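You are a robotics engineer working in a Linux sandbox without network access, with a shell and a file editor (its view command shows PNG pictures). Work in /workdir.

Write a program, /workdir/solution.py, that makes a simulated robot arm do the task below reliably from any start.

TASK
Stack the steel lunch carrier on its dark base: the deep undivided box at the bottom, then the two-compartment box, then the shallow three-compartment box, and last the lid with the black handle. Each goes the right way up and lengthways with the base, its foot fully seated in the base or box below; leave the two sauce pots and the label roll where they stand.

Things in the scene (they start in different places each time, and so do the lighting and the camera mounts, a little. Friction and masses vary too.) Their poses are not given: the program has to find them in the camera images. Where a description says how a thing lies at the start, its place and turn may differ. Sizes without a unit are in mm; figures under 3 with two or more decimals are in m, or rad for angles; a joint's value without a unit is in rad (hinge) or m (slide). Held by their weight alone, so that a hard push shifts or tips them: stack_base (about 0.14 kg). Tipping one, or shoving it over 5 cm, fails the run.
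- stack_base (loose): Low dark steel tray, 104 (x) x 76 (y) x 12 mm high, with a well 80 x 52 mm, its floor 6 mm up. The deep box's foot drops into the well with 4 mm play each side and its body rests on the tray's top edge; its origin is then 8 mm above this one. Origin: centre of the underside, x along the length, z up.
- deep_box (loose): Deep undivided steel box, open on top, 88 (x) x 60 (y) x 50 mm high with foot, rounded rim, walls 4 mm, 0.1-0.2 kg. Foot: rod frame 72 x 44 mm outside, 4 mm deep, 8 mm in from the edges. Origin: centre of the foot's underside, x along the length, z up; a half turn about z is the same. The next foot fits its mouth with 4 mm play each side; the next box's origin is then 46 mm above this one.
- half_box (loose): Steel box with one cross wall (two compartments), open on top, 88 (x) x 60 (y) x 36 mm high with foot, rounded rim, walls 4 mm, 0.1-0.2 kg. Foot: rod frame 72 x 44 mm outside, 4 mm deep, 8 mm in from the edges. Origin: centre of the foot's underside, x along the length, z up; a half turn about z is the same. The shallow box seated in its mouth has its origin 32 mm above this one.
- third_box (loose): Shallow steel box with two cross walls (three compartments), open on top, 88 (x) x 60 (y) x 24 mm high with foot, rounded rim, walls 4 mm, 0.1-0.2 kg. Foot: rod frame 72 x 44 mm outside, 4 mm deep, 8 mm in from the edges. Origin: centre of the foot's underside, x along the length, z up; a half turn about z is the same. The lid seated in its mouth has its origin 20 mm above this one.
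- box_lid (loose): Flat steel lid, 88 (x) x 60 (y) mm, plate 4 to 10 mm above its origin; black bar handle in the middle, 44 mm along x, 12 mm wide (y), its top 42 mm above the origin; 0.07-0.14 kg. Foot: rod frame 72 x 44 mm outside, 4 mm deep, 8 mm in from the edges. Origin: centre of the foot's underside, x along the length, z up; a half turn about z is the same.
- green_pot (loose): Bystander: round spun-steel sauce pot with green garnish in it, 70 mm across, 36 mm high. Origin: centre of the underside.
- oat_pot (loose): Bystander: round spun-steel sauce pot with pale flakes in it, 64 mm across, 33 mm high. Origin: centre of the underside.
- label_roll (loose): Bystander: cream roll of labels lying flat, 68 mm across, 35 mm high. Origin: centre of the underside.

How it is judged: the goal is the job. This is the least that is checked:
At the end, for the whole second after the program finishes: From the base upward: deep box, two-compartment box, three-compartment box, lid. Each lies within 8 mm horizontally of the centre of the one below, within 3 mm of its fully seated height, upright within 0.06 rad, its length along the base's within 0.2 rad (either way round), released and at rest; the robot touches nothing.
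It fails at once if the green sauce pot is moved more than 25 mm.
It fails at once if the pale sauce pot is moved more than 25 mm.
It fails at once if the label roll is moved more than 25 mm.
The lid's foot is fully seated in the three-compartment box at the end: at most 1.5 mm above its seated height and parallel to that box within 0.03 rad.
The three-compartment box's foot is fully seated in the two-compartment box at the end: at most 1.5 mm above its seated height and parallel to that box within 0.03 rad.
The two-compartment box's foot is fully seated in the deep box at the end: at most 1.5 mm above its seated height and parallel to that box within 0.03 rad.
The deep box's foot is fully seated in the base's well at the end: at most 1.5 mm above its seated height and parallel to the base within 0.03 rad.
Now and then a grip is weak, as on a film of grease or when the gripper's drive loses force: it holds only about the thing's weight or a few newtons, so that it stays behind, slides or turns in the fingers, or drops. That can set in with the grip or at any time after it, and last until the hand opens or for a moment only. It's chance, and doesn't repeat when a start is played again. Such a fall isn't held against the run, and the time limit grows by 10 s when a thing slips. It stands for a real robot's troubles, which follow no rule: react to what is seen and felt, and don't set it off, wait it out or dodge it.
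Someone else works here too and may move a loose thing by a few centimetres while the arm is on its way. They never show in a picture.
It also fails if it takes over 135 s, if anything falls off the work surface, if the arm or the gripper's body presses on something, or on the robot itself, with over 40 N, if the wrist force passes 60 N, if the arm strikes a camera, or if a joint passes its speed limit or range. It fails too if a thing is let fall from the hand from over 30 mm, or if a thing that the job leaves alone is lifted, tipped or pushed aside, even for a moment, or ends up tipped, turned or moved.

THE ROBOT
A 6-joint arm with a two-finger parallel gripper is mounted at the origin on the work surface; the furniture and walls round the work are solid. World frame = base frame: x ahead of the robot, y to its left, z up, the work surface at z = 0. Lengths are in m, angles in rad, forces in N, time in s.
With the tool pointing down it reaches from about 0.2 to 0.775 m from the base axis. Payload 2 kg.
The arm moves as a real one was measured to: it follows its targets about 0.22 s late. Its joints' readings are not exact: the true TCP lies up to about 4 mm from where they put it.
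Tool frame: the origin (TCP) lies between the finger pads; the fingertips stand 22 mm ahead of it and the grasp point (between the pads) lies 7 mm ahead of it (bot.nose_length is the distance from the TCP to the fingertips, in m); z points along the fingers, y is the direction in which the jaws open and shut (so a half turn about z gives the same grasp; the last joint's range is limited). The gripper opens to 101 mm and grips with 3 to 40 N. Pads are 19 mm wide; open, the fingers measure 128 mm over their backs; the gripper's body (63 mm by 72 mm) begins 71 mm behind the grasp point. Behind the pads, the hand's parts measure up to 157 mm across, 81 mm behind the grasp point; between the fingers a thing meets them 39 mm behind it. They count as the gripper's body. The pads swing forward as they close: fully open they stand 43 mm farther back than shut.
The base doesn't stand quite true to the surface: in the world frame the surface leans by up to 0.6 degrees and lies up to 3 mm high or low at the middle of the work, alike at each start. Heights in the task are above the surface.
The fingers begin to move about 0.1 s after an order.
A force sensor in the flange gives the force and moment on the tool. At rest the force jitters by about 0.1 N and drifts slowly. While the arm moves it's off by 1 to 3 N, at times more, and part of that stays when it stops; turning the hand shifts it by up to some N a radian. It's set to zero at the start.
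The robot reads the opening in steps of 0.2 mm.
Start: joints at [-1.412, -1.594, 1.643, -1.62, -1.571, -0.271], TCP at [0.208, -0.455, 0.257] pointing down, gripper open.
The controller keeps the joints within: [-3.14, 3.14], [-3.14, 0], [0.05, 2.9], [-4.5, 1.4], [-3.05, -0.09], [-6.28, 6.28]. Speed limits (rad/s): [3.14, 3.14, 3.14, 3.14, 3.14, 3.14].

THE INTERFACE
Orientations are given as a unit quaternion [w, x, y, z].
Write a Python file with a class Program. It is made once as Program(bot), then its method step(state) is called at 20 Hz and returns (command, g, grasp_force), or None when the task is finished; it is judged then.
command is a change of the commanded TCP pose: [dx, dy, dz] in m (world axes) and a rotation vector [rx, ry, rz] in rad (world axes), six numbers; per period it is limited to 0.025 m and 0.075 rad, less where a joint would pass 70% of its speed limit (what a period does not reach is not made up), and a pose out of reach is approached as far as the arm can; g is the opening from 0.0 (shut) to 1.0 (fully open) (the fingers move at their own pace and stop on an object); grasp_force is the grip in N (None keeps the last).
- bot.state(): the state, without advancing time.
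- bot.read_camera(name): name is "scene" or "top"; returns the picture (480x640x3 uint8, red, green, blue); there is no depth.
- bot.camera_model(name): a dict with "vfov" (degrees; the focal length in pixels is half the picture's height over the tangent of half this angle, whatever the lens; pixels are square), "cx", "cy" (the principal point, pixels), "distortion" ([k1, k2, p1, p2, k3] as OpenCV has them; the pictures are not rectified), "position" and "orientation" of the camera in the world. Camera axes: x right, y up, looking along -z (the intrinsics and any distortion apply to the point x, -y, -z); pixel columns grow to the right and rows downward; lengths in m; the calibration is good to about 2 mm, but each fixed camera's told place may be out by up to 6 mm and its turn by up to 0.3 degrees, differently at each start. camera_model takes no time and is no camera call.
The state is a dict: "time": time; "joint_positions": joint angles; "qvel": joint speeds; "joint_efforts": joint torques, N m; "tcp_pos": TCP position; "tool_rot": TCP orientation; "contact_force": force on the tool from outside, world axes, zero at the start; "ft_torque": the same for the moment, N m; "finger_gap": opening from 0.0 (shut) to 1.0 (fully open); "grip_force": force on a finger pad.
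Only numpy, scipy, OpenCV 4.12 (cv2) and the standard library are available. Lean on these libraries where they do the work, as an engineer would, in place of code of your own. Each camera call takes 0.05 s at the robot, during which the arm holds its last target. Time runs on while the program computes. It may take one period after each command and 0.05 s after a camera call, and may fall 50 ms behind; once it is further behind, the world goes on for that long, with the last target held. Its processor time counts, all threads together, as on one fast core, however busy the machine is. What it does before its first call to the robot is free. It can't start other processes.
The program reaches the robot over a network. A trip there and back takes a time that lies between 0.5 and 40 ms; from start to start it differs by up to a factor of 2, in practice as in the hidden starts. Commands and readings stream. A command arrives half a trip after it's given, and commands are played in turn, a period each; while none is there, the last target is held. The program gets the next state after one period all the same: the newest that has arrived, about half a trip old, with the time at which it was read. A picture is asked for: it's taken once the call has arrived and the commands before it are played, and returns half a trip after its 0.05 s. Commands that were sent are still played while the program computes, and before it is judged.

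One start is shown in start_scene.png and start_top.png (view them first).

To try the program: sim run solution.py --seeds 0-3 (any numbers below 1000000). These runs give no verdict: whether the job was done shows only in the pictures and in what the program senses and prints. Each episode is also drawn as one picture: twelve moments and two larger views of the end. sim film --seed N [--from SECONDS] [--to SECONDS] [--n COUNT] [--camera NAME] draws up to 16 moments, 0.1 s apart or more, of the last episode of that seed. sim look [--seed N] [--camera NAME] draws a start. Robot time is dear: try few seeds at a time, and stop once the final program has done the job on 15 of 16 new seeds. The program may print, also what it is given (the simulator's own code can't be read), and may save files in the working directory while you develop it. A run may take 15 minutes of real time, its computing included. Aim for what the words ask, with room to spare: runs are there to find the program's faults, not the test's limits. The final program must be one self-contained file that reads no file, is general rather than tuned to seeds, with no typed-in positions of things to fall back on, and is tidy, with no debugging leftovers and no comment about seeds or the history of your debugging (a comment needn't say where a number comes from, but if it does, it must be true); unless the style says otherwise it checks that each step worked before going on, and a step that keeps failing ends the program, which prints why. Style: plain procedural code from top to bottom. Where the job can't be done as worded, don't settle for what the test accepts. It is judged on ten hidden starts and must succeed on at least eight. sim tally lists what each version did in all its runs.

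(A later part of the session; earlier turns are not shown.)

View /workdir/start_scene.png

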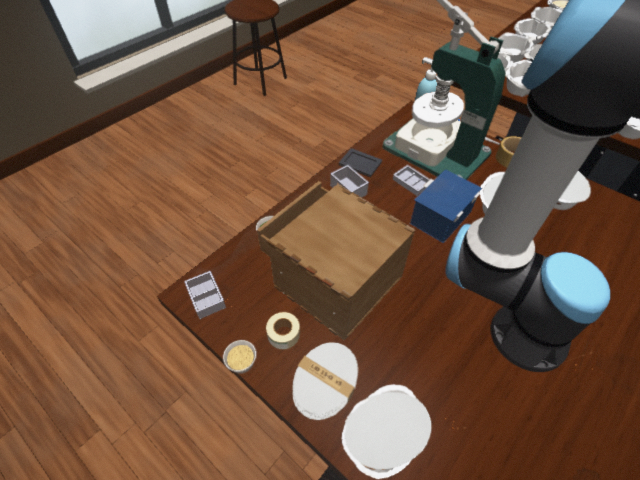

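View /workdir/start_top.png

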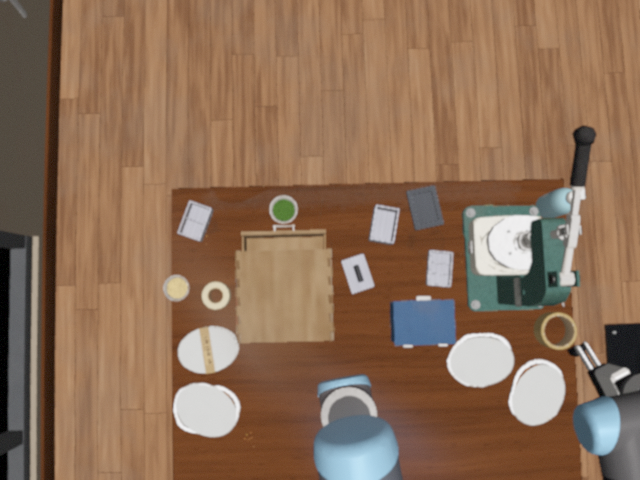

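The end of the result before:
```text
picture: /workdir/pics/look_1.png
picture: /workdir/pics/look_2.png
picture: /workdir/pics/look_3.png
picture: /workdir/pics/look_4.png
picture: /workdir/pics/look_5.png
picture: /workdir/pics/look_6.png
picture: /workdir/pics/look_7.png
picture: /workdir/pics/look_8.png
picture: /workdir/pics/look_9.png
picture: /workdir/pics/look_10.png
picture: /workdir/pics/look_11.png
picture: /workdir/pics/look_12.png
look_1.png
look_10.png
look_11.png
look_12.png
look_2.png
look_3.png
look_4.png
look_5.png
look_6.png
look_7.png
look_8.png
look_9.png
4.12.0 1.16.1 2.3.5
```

```bash
cd /workdir; python3 -c "
import cv2,numpy as np
I=[cv2.imread(f'pics/look_{i}.png') for i in range(1,13)]
print(I[0].shape)
t=[cv2.resize(i[150:450,150:610],None,fx=2,fy=2,interpolation=cv2.INTER_CUBIC) for i in I[::2]]
cv2.imwrite('a.png',np.vstack([np.hstack(t[i:i+2]) for i in (0,2,4)]))
t=I[1::2]
cv2.imwrite('b.png',np.vstack([np.hstack(t[i:i+2]) for i in (0,2,4)]))
"
```

View /workdir/a.png

View /workdir/b.png

```text
(480, 640, 3)
```

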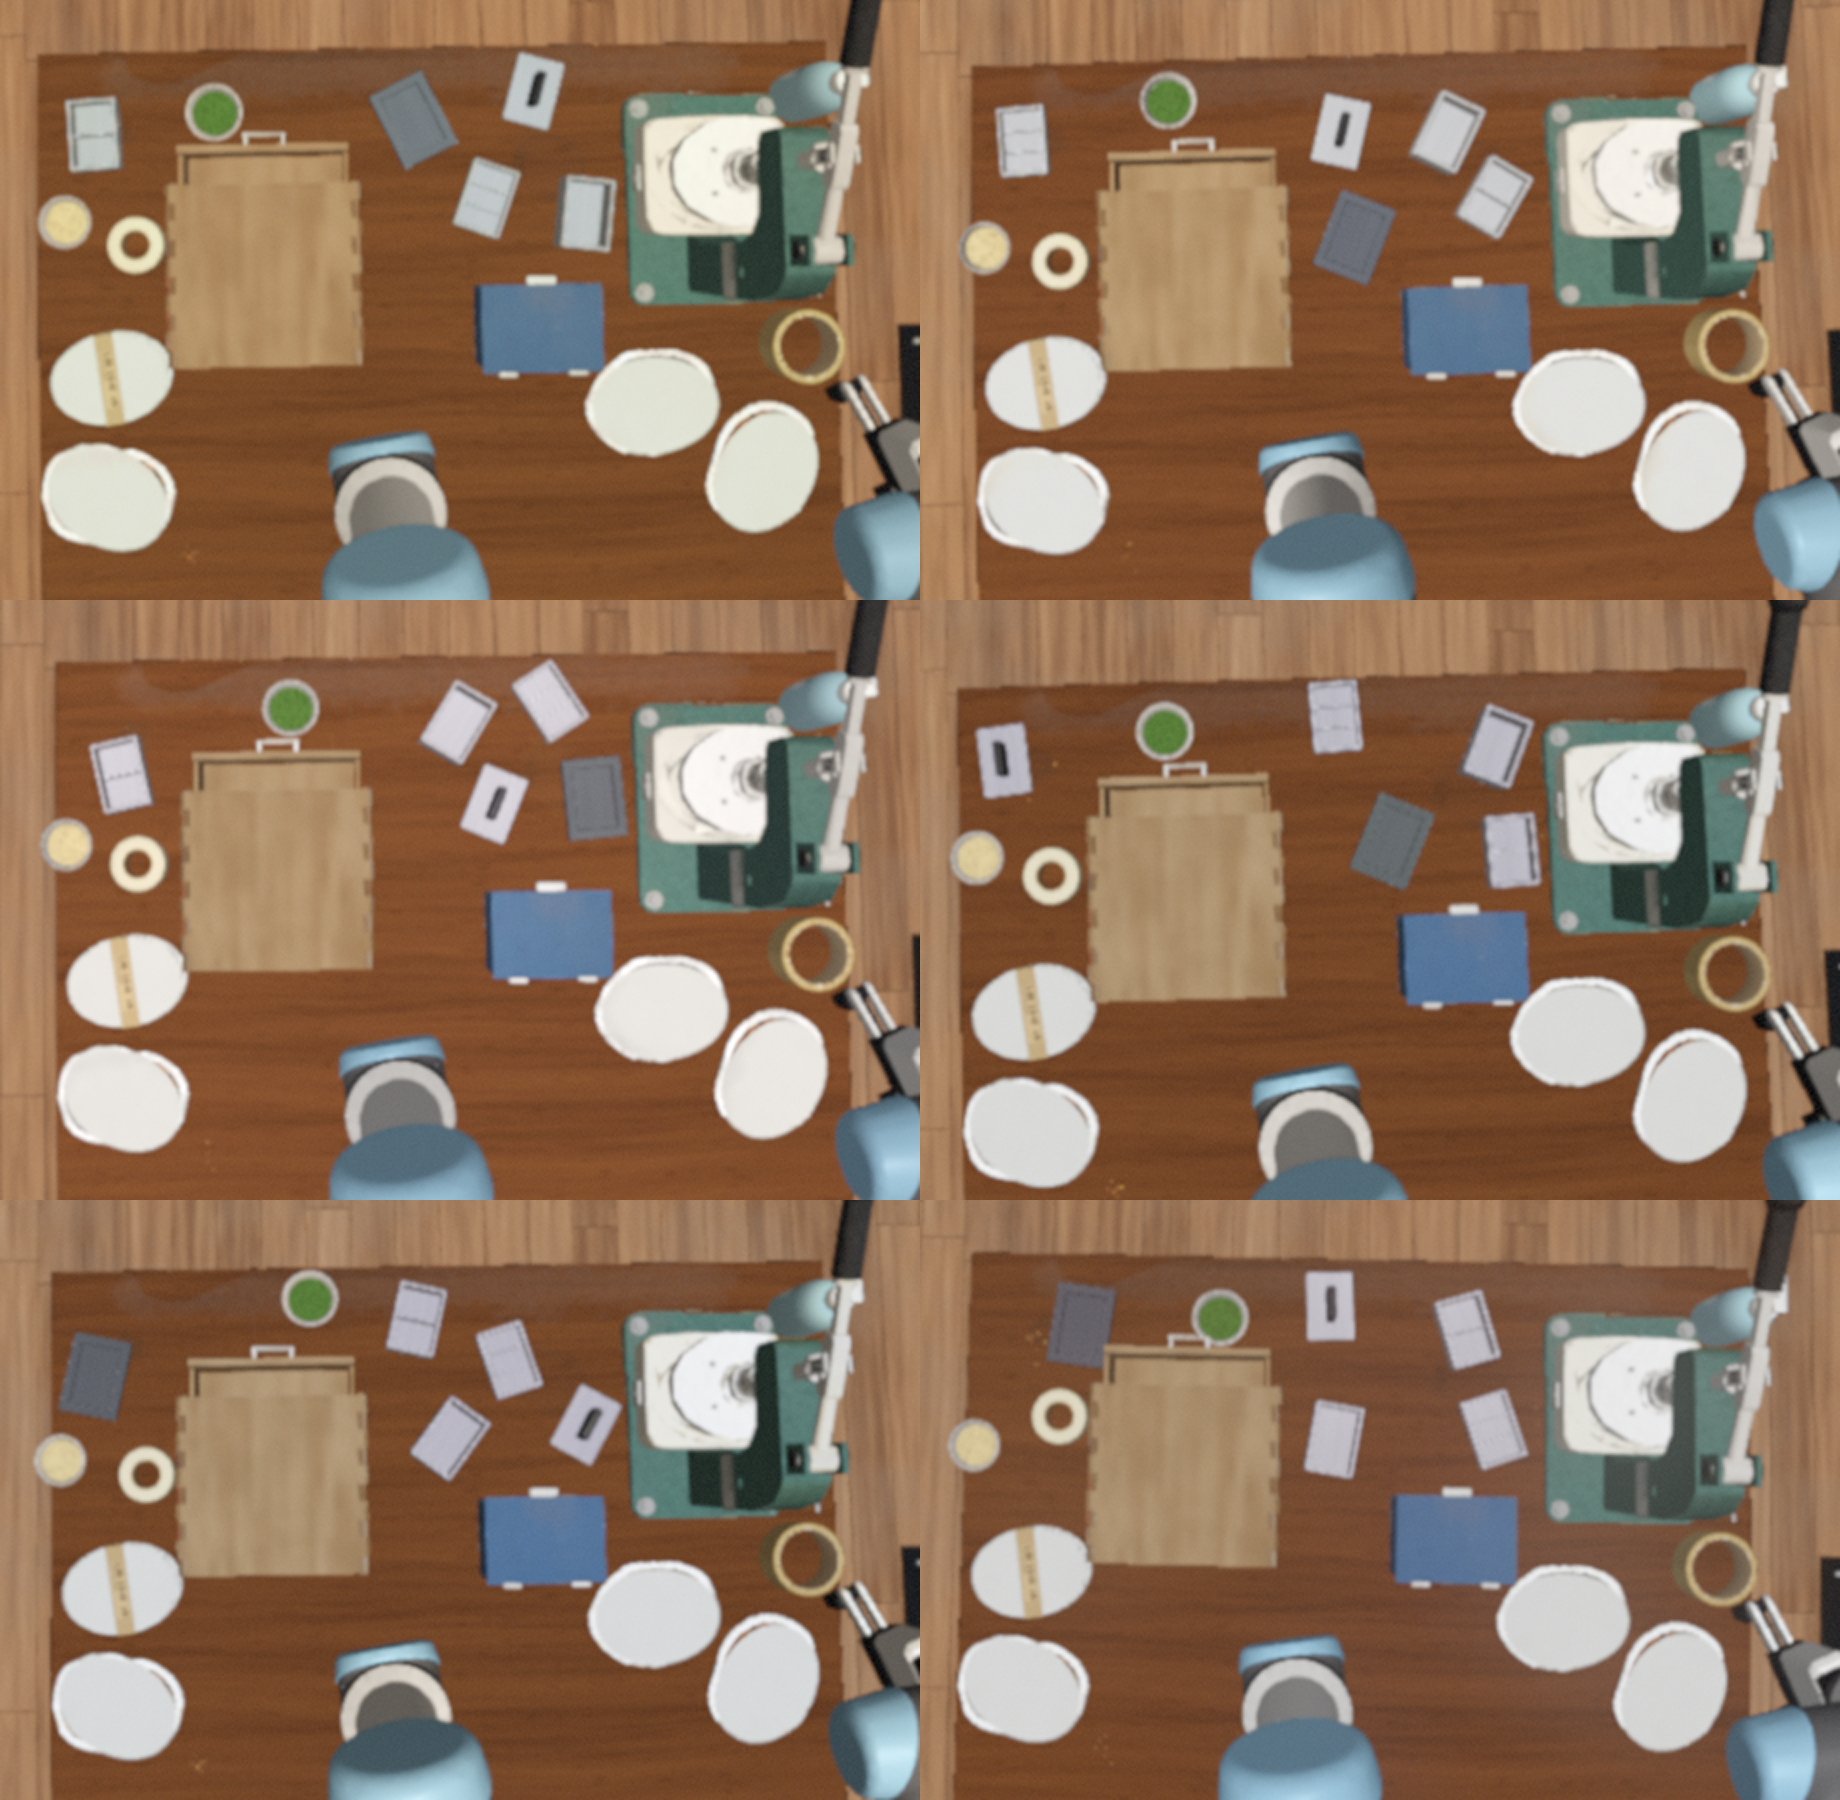

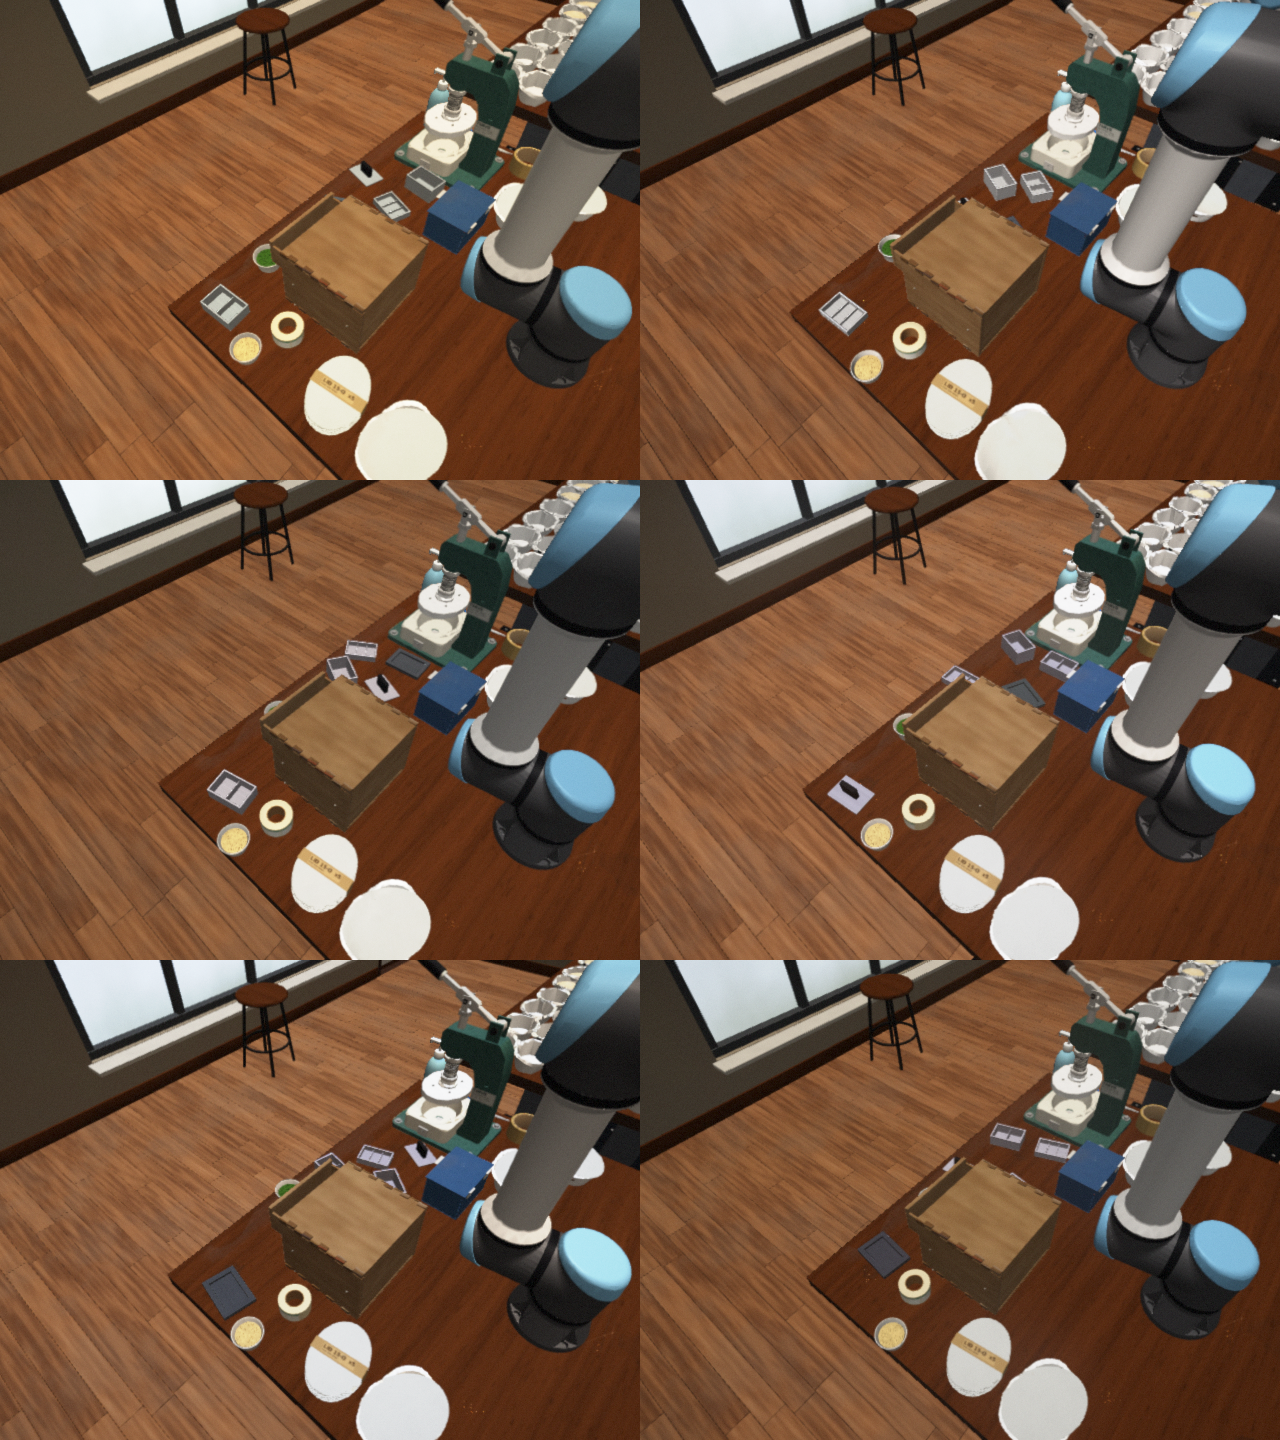

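```bash
cd /workdir; mkdir -p data; cat > probe.py <<'E'
import numpy as np, pickle, time, glob
class Program:
    def __init__(s, bot):
        s.bot=bot
    def step(s, st):
        b=s.bot
        d=dict(state=st, models={n:b.camera_model(n) for n in('top','scene')}, top=[b.read_camera('top') for _ in range(6)], scene=[b.read_camera('scene') for _ in range(3)])
        print(st, d['models'], b.nose_length, b.state()['time'], [a for a in dir(b) if a[0]!='_'])
        pickle.dump(d,open('/workdir/data/p%d.pkl'%len(glob.glob('/workdir/data/p*.pkl')),'wb'))
        return None
E
time sim run probe.py --seeds 1-4; ls data pics
```

```text
seed 1: ran (1.99 s)
  peaks (forces smoothed over 0.04 s; joint_speed as a share of its limit): {'wrist_N': 0.03, 'joint_speed': 0.0}
  printed:
    {'time': 0.0, 'joint_positions': array([-1.412304, -1.5939  ,  1.6434  , -1.6203  , -1.5708  , -0.271296]), 'qvel': array([-0.00043093,  0.00043554, -0.00195374,  0.00012571,  0.00181589,
            0.00159101]), 'joint_efforts': array([ 1.87865023e-01, -2.15517502e+01, -2.25197871e+01, -2.41788055e+00,
            2.72480293e-02,  9.26166196e-03]), 'tcp_pos': array([ 0.20834633, -0.45451633,  0.25699387]), 'tool_rot': array([ 2.59321803e-06,  8.41628894e-01, -5.40056298e-01, -1.46417552e-07]), 'contact_force': array([0., 0., 0.]), 'ft_torque': array([0.00823043, 0.00548664, 0.00310132]), 'grip_force': 0.0, 'finger_gap': 1.0006944444444446} {'top': {'vfov': 49.02484004240403, 'cx': 314.43959421551415, 'cy': 245.04011103464586, 'distortion': array([-0.04392708,  0.        ,  0.        ,  0.        ,  0.        ]), 'position': array([0.43200678, 0.09544292, 1.34673557]), 'orientation': array([-0.7001907 , -0.01039219,  0.01549899,  0.71371197])}, 'scene': {'vfov': 59.482252339511874, 'cx': 321.8081304140812, 'cy': 240.39940394889138, 'distortion': array([0.02730383, 0.        , 0.        , 0.        , 0.        ]), 'position': array([0.09270462, 0.58804962, 0.8153388 ]), 'orientation': array([-0.33606683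, -0.11981308,  0.31695492,  0.87877386])}} 0.022 0.6833 ['Unreachable', 'camera_model', 'nose_length', 'read_camera', 'state']
seed 2: ran (1.97 s)
  peaks (forces smoothed over 0.04 s; joint_speed as a share of its limit): {'wrist_N': 0.03, 'joint_speed': 0.0}
  printed:
    {'time': 0.0, 'joint_positions': array([-1.412292, -1.5939  ,  1.6434  , -1.6203  , -1.5708  , -0.271296]), 'qvel': array([-0.0006794 , -0.00080844,  0.00101468,  0.00092751,  0.00085047,
           -0.00161252]), 'joint_efforts': array([ 1.85741785e-01, -2.15605262e+01, -2.25251038e+01, -2.41955758e+00,
            1.71496201e-02, -7.18140885e-03]), 'tcp_pos': array([ 0.20835178, -0.45451383,  0.25699387]), 'tool_rot': array([ 2.59321891e-06,  8.41632134e-01, -5.40051248e-01, -1.46401993e-07]), 'contact_force': array([0., 0., 0.]), 'ft_torque': array([-0.00012635,  0.0011957 ,  0.00090167]), 'grip_force': 0.0, 'finger_gap': 1.0006944444444446} {'top': {'vfov': 49.02484004240403, 'cx': 314.43959421551415, 'cy': 245.04011103464586, 'distortion': array([-0.04392708,  0.        ,  0.        ,  0.        ,  0.        ]), 'position': array([0.41852102, 0.08794837, 1.3757263 ]), 'orientation': array([-0.69628333, -0.02165237,  0.01973327,  0.71716895])}, 'scene': {'vfov': 59.482252339511874, 'cx': 321.8081304140812, 'cy': 240.39940394889138, 'distortion': array([0.02730383, 0.        , 0.        , 0.        , 0.        ]), 'position': array([0.07191898, 0.56937105, 0.82145552]), 'orientation': array([-0.33019503, -0.11478767,  0.31701494,  0.88164424])}} 0.022 0.6583 ['Unreachable', 'camera_model', 'nose_length', 'read_camera', 'state']
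seed 3: ran (2.02 s)
  peaks (forces smoothed over 0.04 s; joint_speed as a share of its limit): {'wrist_N': 0.03, 'joint_speed': 0.0}
  printed:
    {'time': 0.0, 'joint_positions': array([-1.412304, -1.5939  ,  1.6434  , -1.6203  , -1.5708  , -0.271296]), 'qvel': array([-1.00751856e-03,  1.07981048e-03, -3.42880734e-05,  1.32412064e-03,
           -7.50412577e-04, -1.14462788e-03]), 'joint_efforts': array([ 1.77408908e-01, -2.15752709e+01, -2.25273468e+01, -2.40838788e+00,
            2.18477707e-02, -1.43748653e-03]), 'tcp_pos': array([ 0.20834633, -0.45451633,  0.25699387]), 'tool_rot': array([ 2.59321803e-06,  8.41628894e-01, -5.40056298e-01, -1.46417552e-07]), 'contact_force': array([0., 0., 0.]), 'ft_torque': array([-0.00647936,  0.00101485,  0.00493938]), 'grip_force': 0.0, 'finger_gap': 1.0006944444444446} {'top': {'vfov': 49.02484004240403, 'cx': 314.43959421551415, 'cy': 245.04011103464586, 'distortion': array([-0.04392708,  0.        ,  0.        ,  0.        ,  0.        ]), 'position': array([0.43372822, 0.08751691, 1.3705161 ]), 'orientation': array([-0.7024721 , -0.01630715,  0.01505469,  0.71136516])}, 'scene': {'vfov': 59.482252339511874, 'cx': 321.8081304140812, 'cy': 240.39940394889138, 'distortion': array([0.02730383, 0.        , 0.        , 0.        , 0.        ]), 'position': array([0.08150729, 0.58105156, 0.82562724]), 'orientation': array([-0.34362143, -0.11187073,  0.31728101,  0.87677934])}} 0.022 0.7 ['Unreachable', 'camera_model', 'nose_length', 'read_camera', 'state']
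seed 4: ran (2.06 s)
  peaks (forces smoothed over 0.04 s; joint_speed as a share of its limit): {'wrist_N': 0.03, 'joint_speed': 0.0}
  printed:
    {'time': 0.0, 'joint_positions': array([-1.412304, -1.5939  ,  1.6434  , -1.6203  , -1.5708  , -0.271296]), 'qvel': array([-0.00026721,  0.00055612, -0.00081905, -0.00068073, -0.00127641,
            0.00032647]), 'joint_efforts': array([ 1.84005487e-01, -2.15682511e+01, -2.25273914e+01, -2.41560939e+00,
            8.24580479e-03, -5.45790391e-03]), 'tcp_pos': array([ 0.20834633, -0.45451633,  0.25699387]), 'tool_rot': array([ 2.59321803e-06,  8.41628894e-01, -5.40056298e-01, -1.46417552e-07]), 'contact_force': array([0., 0., 0.]), 'ft_torque': array([ 0.00114939, -0.00214974,  0.01005972]), 'grip_force': 0.0, 'finger_gap': 1.0006944444444446} {'top': {'vfov': 49.02484004240403, 'cx': 314.43959421551415, 'cy': 245.04011103464586, 'distortion': array([-0.04392708,  0.        ,  0.        ,  0.        ,  0.        ]), 'position': array([0.43386197, 0.09463719, 1.34324726]), 'orientation': array([-0.69528181, -0.02019291,  0.02547518,  0.71800172])}, 'scene': {'vfov': 59.482252339511874, 'cx': 321.8081304140812, 'cy': 240.39940394889138, 'distortion': array([0.02730383, 0.        , 0.        , 0.        , 0.        ]), 'position': array([0.08756476, 0.59252546, 0.83678051]), 'orientation': array([-0.3283869 , -0.11052092,  0.31778663,  0.88258644])}} 0.022 0.7417 ['Unreachable', 'camera_model', 'nose_length', 'read_camera', 'state']
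4 run
data:
p0.pkl
p1.pkl
p2.pkl
p3.pkl

pics:
look_1.png
look_10.png
look_11.png
look_12.png
look_2.png
look_3.png
look_4.png
look_5.png
look_6.png
look_7.png
look_8.png
look_9.png

real	0m7.153s
user	0m0.021s
sys	0m0.007s
```

```bash
cd /workdir; cat > cam.py <<'E'
import numpy as np, cv2, pickle
from scipy.spatial.transform import Rotation as Rot
def mk(m):
    f=240/np.tan(np.radians(m['vfov'])/2)
    K=np.array([[f,0,m['cx']],[0,f,m['cy']],[0,0,1]])
    R=np.diag([1,-1,-1])@Rot.from_quat(m['orientation'],scalar_first=True).as_matrix().T
    return dict(K=K,R=R,p=np.array(m['position']),d=np.array(m['distortion']))
def proj(c,P):
    P=np.asarray(P,float); q=(P-c['p'])@c['R'].T; x=q[...,:2]/q[...,2:]; r2=(x*x).sum(-1,keepdims=True)
    x=x*(1+c['d'][0]*r2); return x*c['K'][0,0]+c['K'][:2,2]
def ray(c,uv):
    x=cv2.undistortPoints(np.array(uv,float).reshape(-1,1,2),c['K'],c['d']).reshape(-1,2)
    return np.c_[x,np.ones(len(x))]@c['R']
def back(c,uv,z):
    r=ray(c,uv); return c['p']+r*((z-c['p'][2])/r[:,2:])
def ortho(c,img,z,x0=0.0,x1=0.75,y0=-0.65,y1=0.55,s=0.001):
    X,Y=np.meshgrid(np.arange(x1,x0,-s),np.arange(y1,y0,-s),indexing='ij')
    uv=proj(c,np.stack([X,Y,np.full_like(X,z)],-1)).astype(np.float32)
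    return cv2.remap(img,uv[...,0],uv[...,1],cv2.INTER_CUBIC)
E
python3 -c "
from cam import *
o=[]
for i in range(4):
    d=pickle.load(open(f'data/p{i}.pkl','rb')); c=mk(d['models']['top'])
    T=np.array(d['top'],float); print(T.std(0,ddof=1).mean(), T.mean((1,2,3)))
    im=T.mean(0).astype(np.uint8)[...,::-1].copy()
    if i==0:
        a=ortho(c,im,0.0,s=0.00075)
        for x in np.arange(0,0.75,.1): r=int((.75-x)/.00075); cv2.line(a,(0,r),(2000,r),(0,255,0),1); cv2.putText(a,'%.1f'%x,(0,r),0,.5,(255,255,255))
        for y in np.arange(-.6,0.55,.1): r=int((.55-y)/.00075); cv2.line(a,(r,0),(r,2000),(0,255,0),1); cv2.putText(a,'%.1f'%y,(r,15),0,.5,(255,255,255))
        cv2.imwrite('a.png',a)
    o.append(np.hstack([cv2.resize(im[180:300,165:235],None,fx=7,fy=7,interpolation=cv2.INTER_CUBIC),cv2.resize(im[170:290,325:475],None,fx=7,fy=7,interpolation=cv2.INTER_CUBIC)]))
cv2.imwrite('b.png',np.vstack(o[:2]));cv2.imwrite('c.png',np.vstack(o[2:]))
"
```

View /workdir/a.png

View /workdir/b.png

View /workdir/c.png

```text
1.2532452071436455 [115.58902235 115.59033963 115.59258789 115.59182834 115.59003038
 115.58929253]
1.2730649715500646 [114.12615017 114.12336263 114.12583116 114.12571289 114.12282335
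 114.12913737]
1.2742107571447996 [114.88491428 114.87876194 114.87981988 114.88214084 114.88288628
 114.88042101]
1.2802270945316772 [113.8474924  113.84973633 113.84786458 113.85196398 113.84883464
 113.85229275]
```

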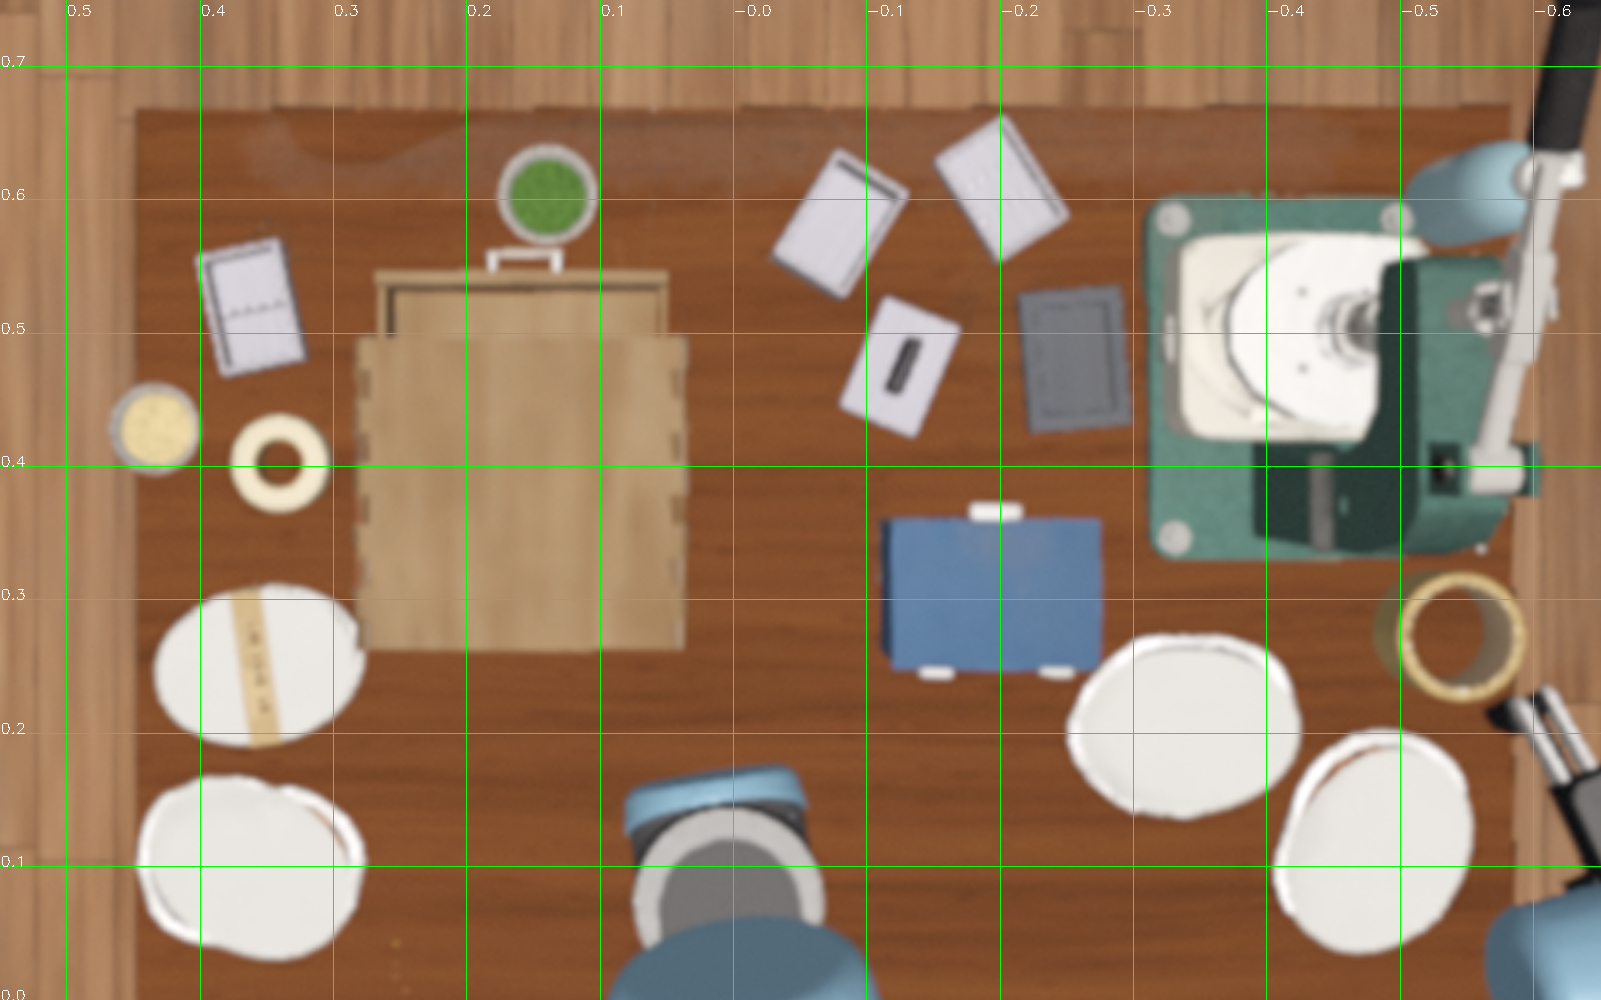

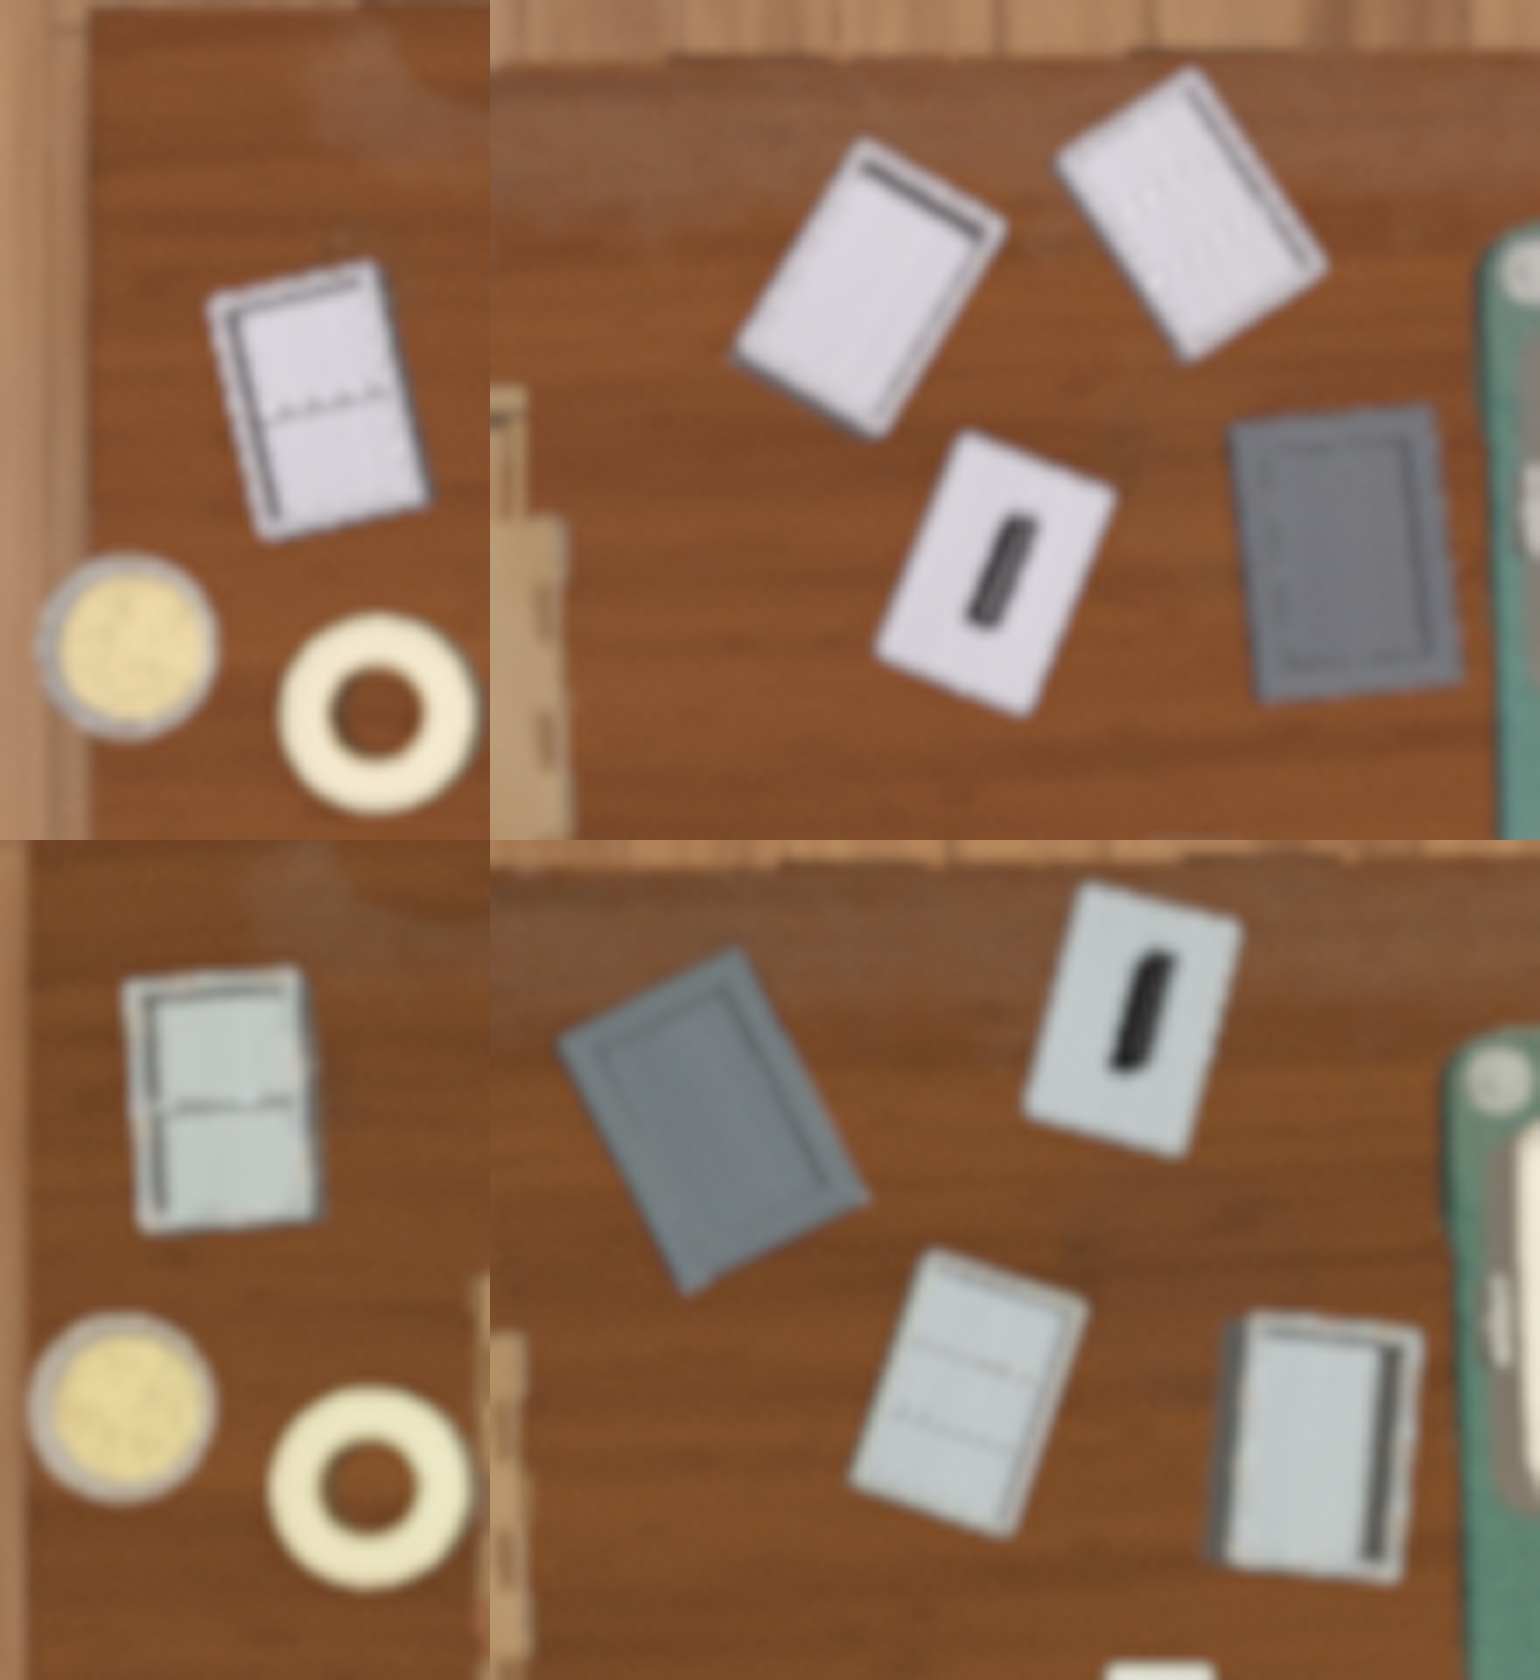

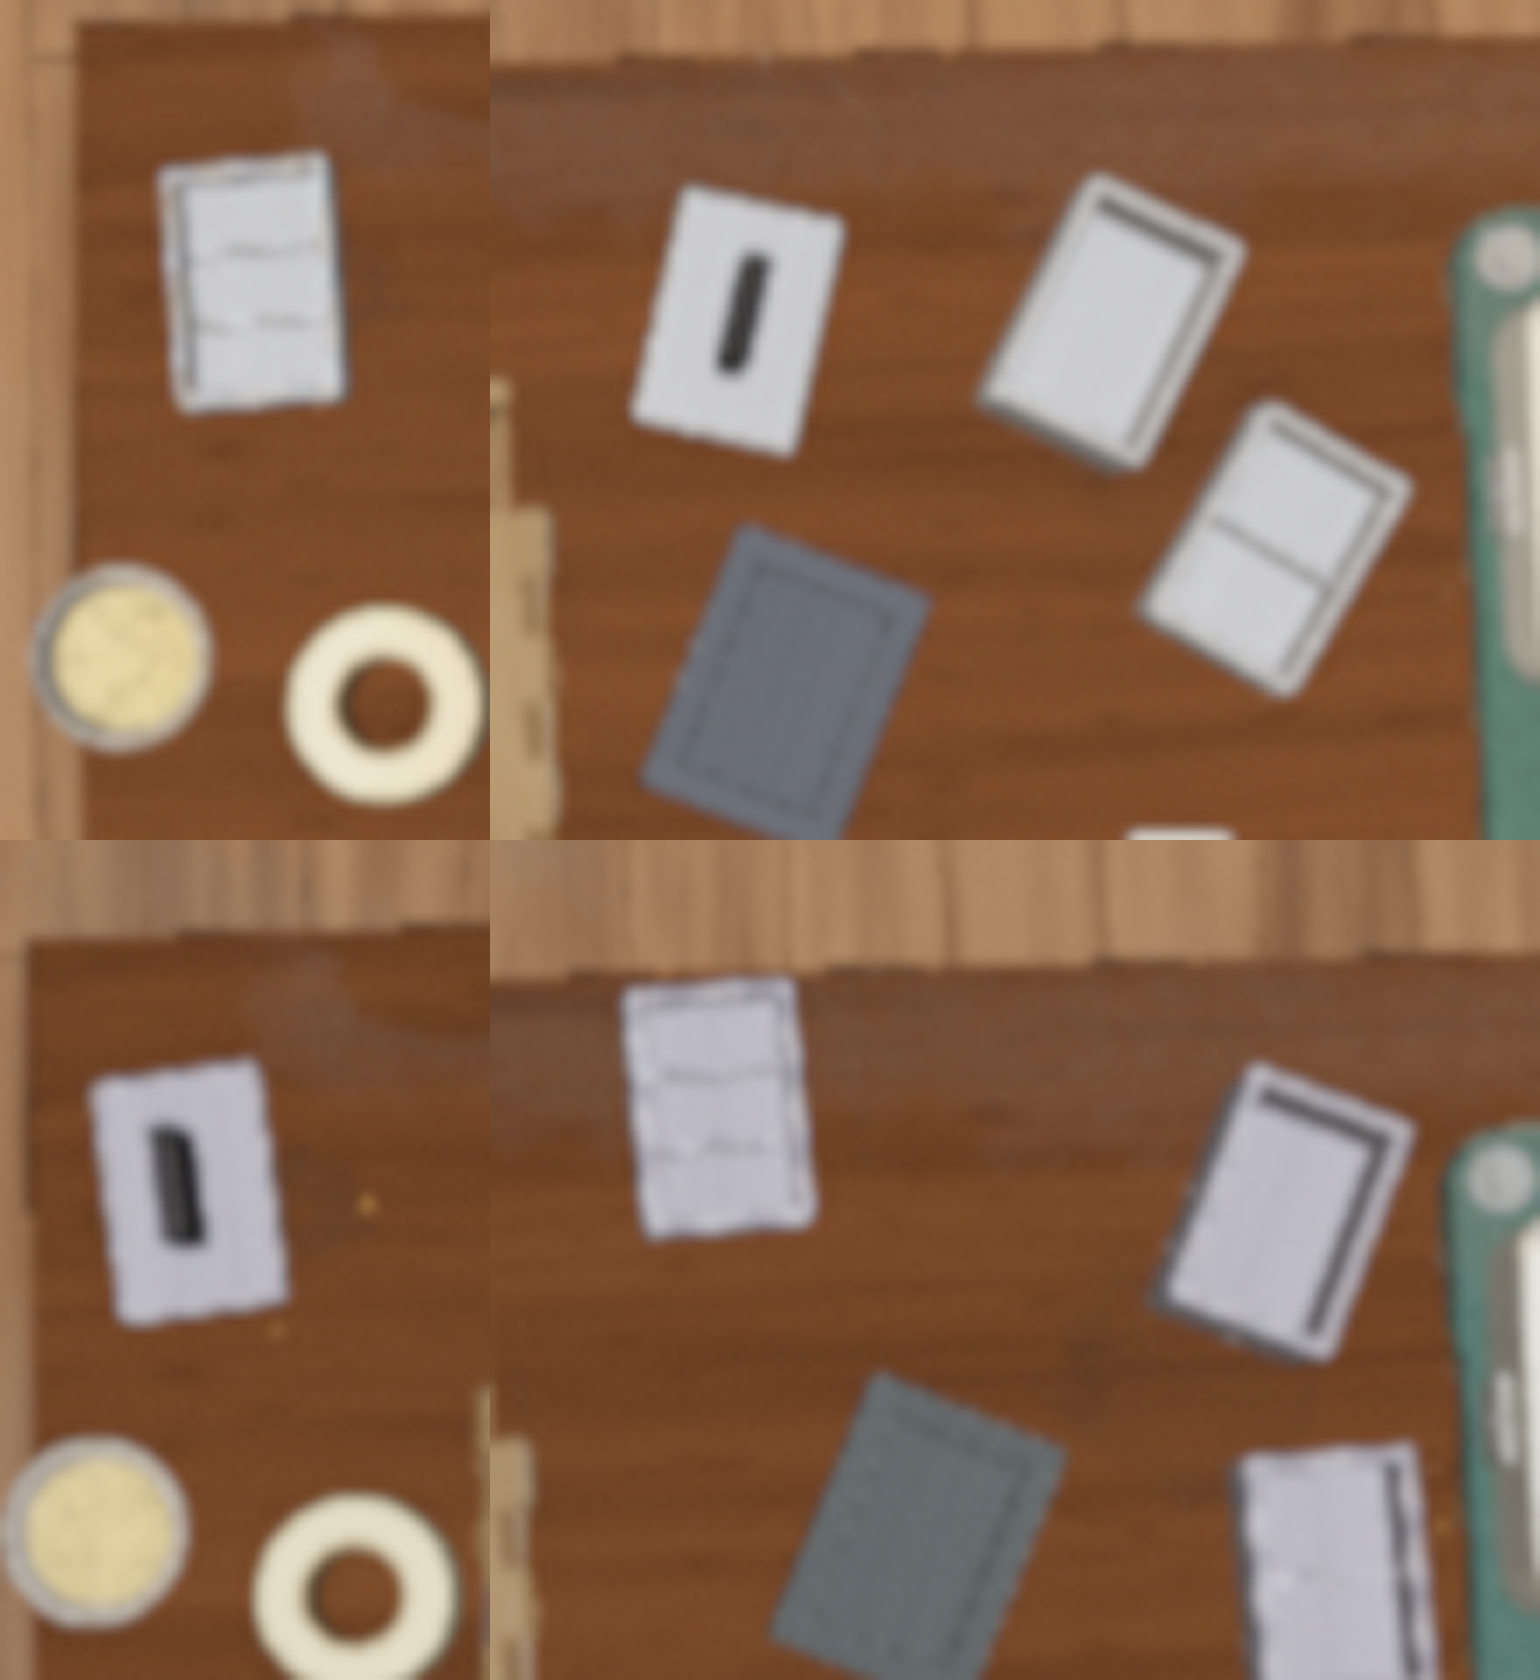

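```bash
cd /workdir; python3 -c "
from cam import *
d=pickle.load(open(f'data/p0.pkl','rb'))
def grid(im,x0,x1,y0,y1,k):
    a=cv2.resize(im[y0:y1,x0:x1],None,fx=k,fy=k,interpolation=cv2.INTER_CUBIC)
    for x in range(x0,x1,20): c=int((x-x0+.5)*k); cv2.line(a,(c,0),(c,12),(0,255,0)); cv2.putText(a,str(x),(c,24),0,.4,(0,255,0))
    for y in range(y0,y1,20): c=int((y-y0+.5)*k); cv2.line(a,(0,c),(12,c),(0,255,0)); cv2.putText(a,str(y),(14,c),0,.4,(0,255,0))
    return a
cv2.imwrite('a.png',grid(np.mean(d['scene'],0).astype(np.uint8)[...,::-1],200,560,0,360,4))
cv2.imwrite('b.png',grid(np.mean(d['top'],0).astype(np.uint8)[...,::-1],220,620,120,360,4))
"
```

View /workdir/a.png

View /workdir/b.png

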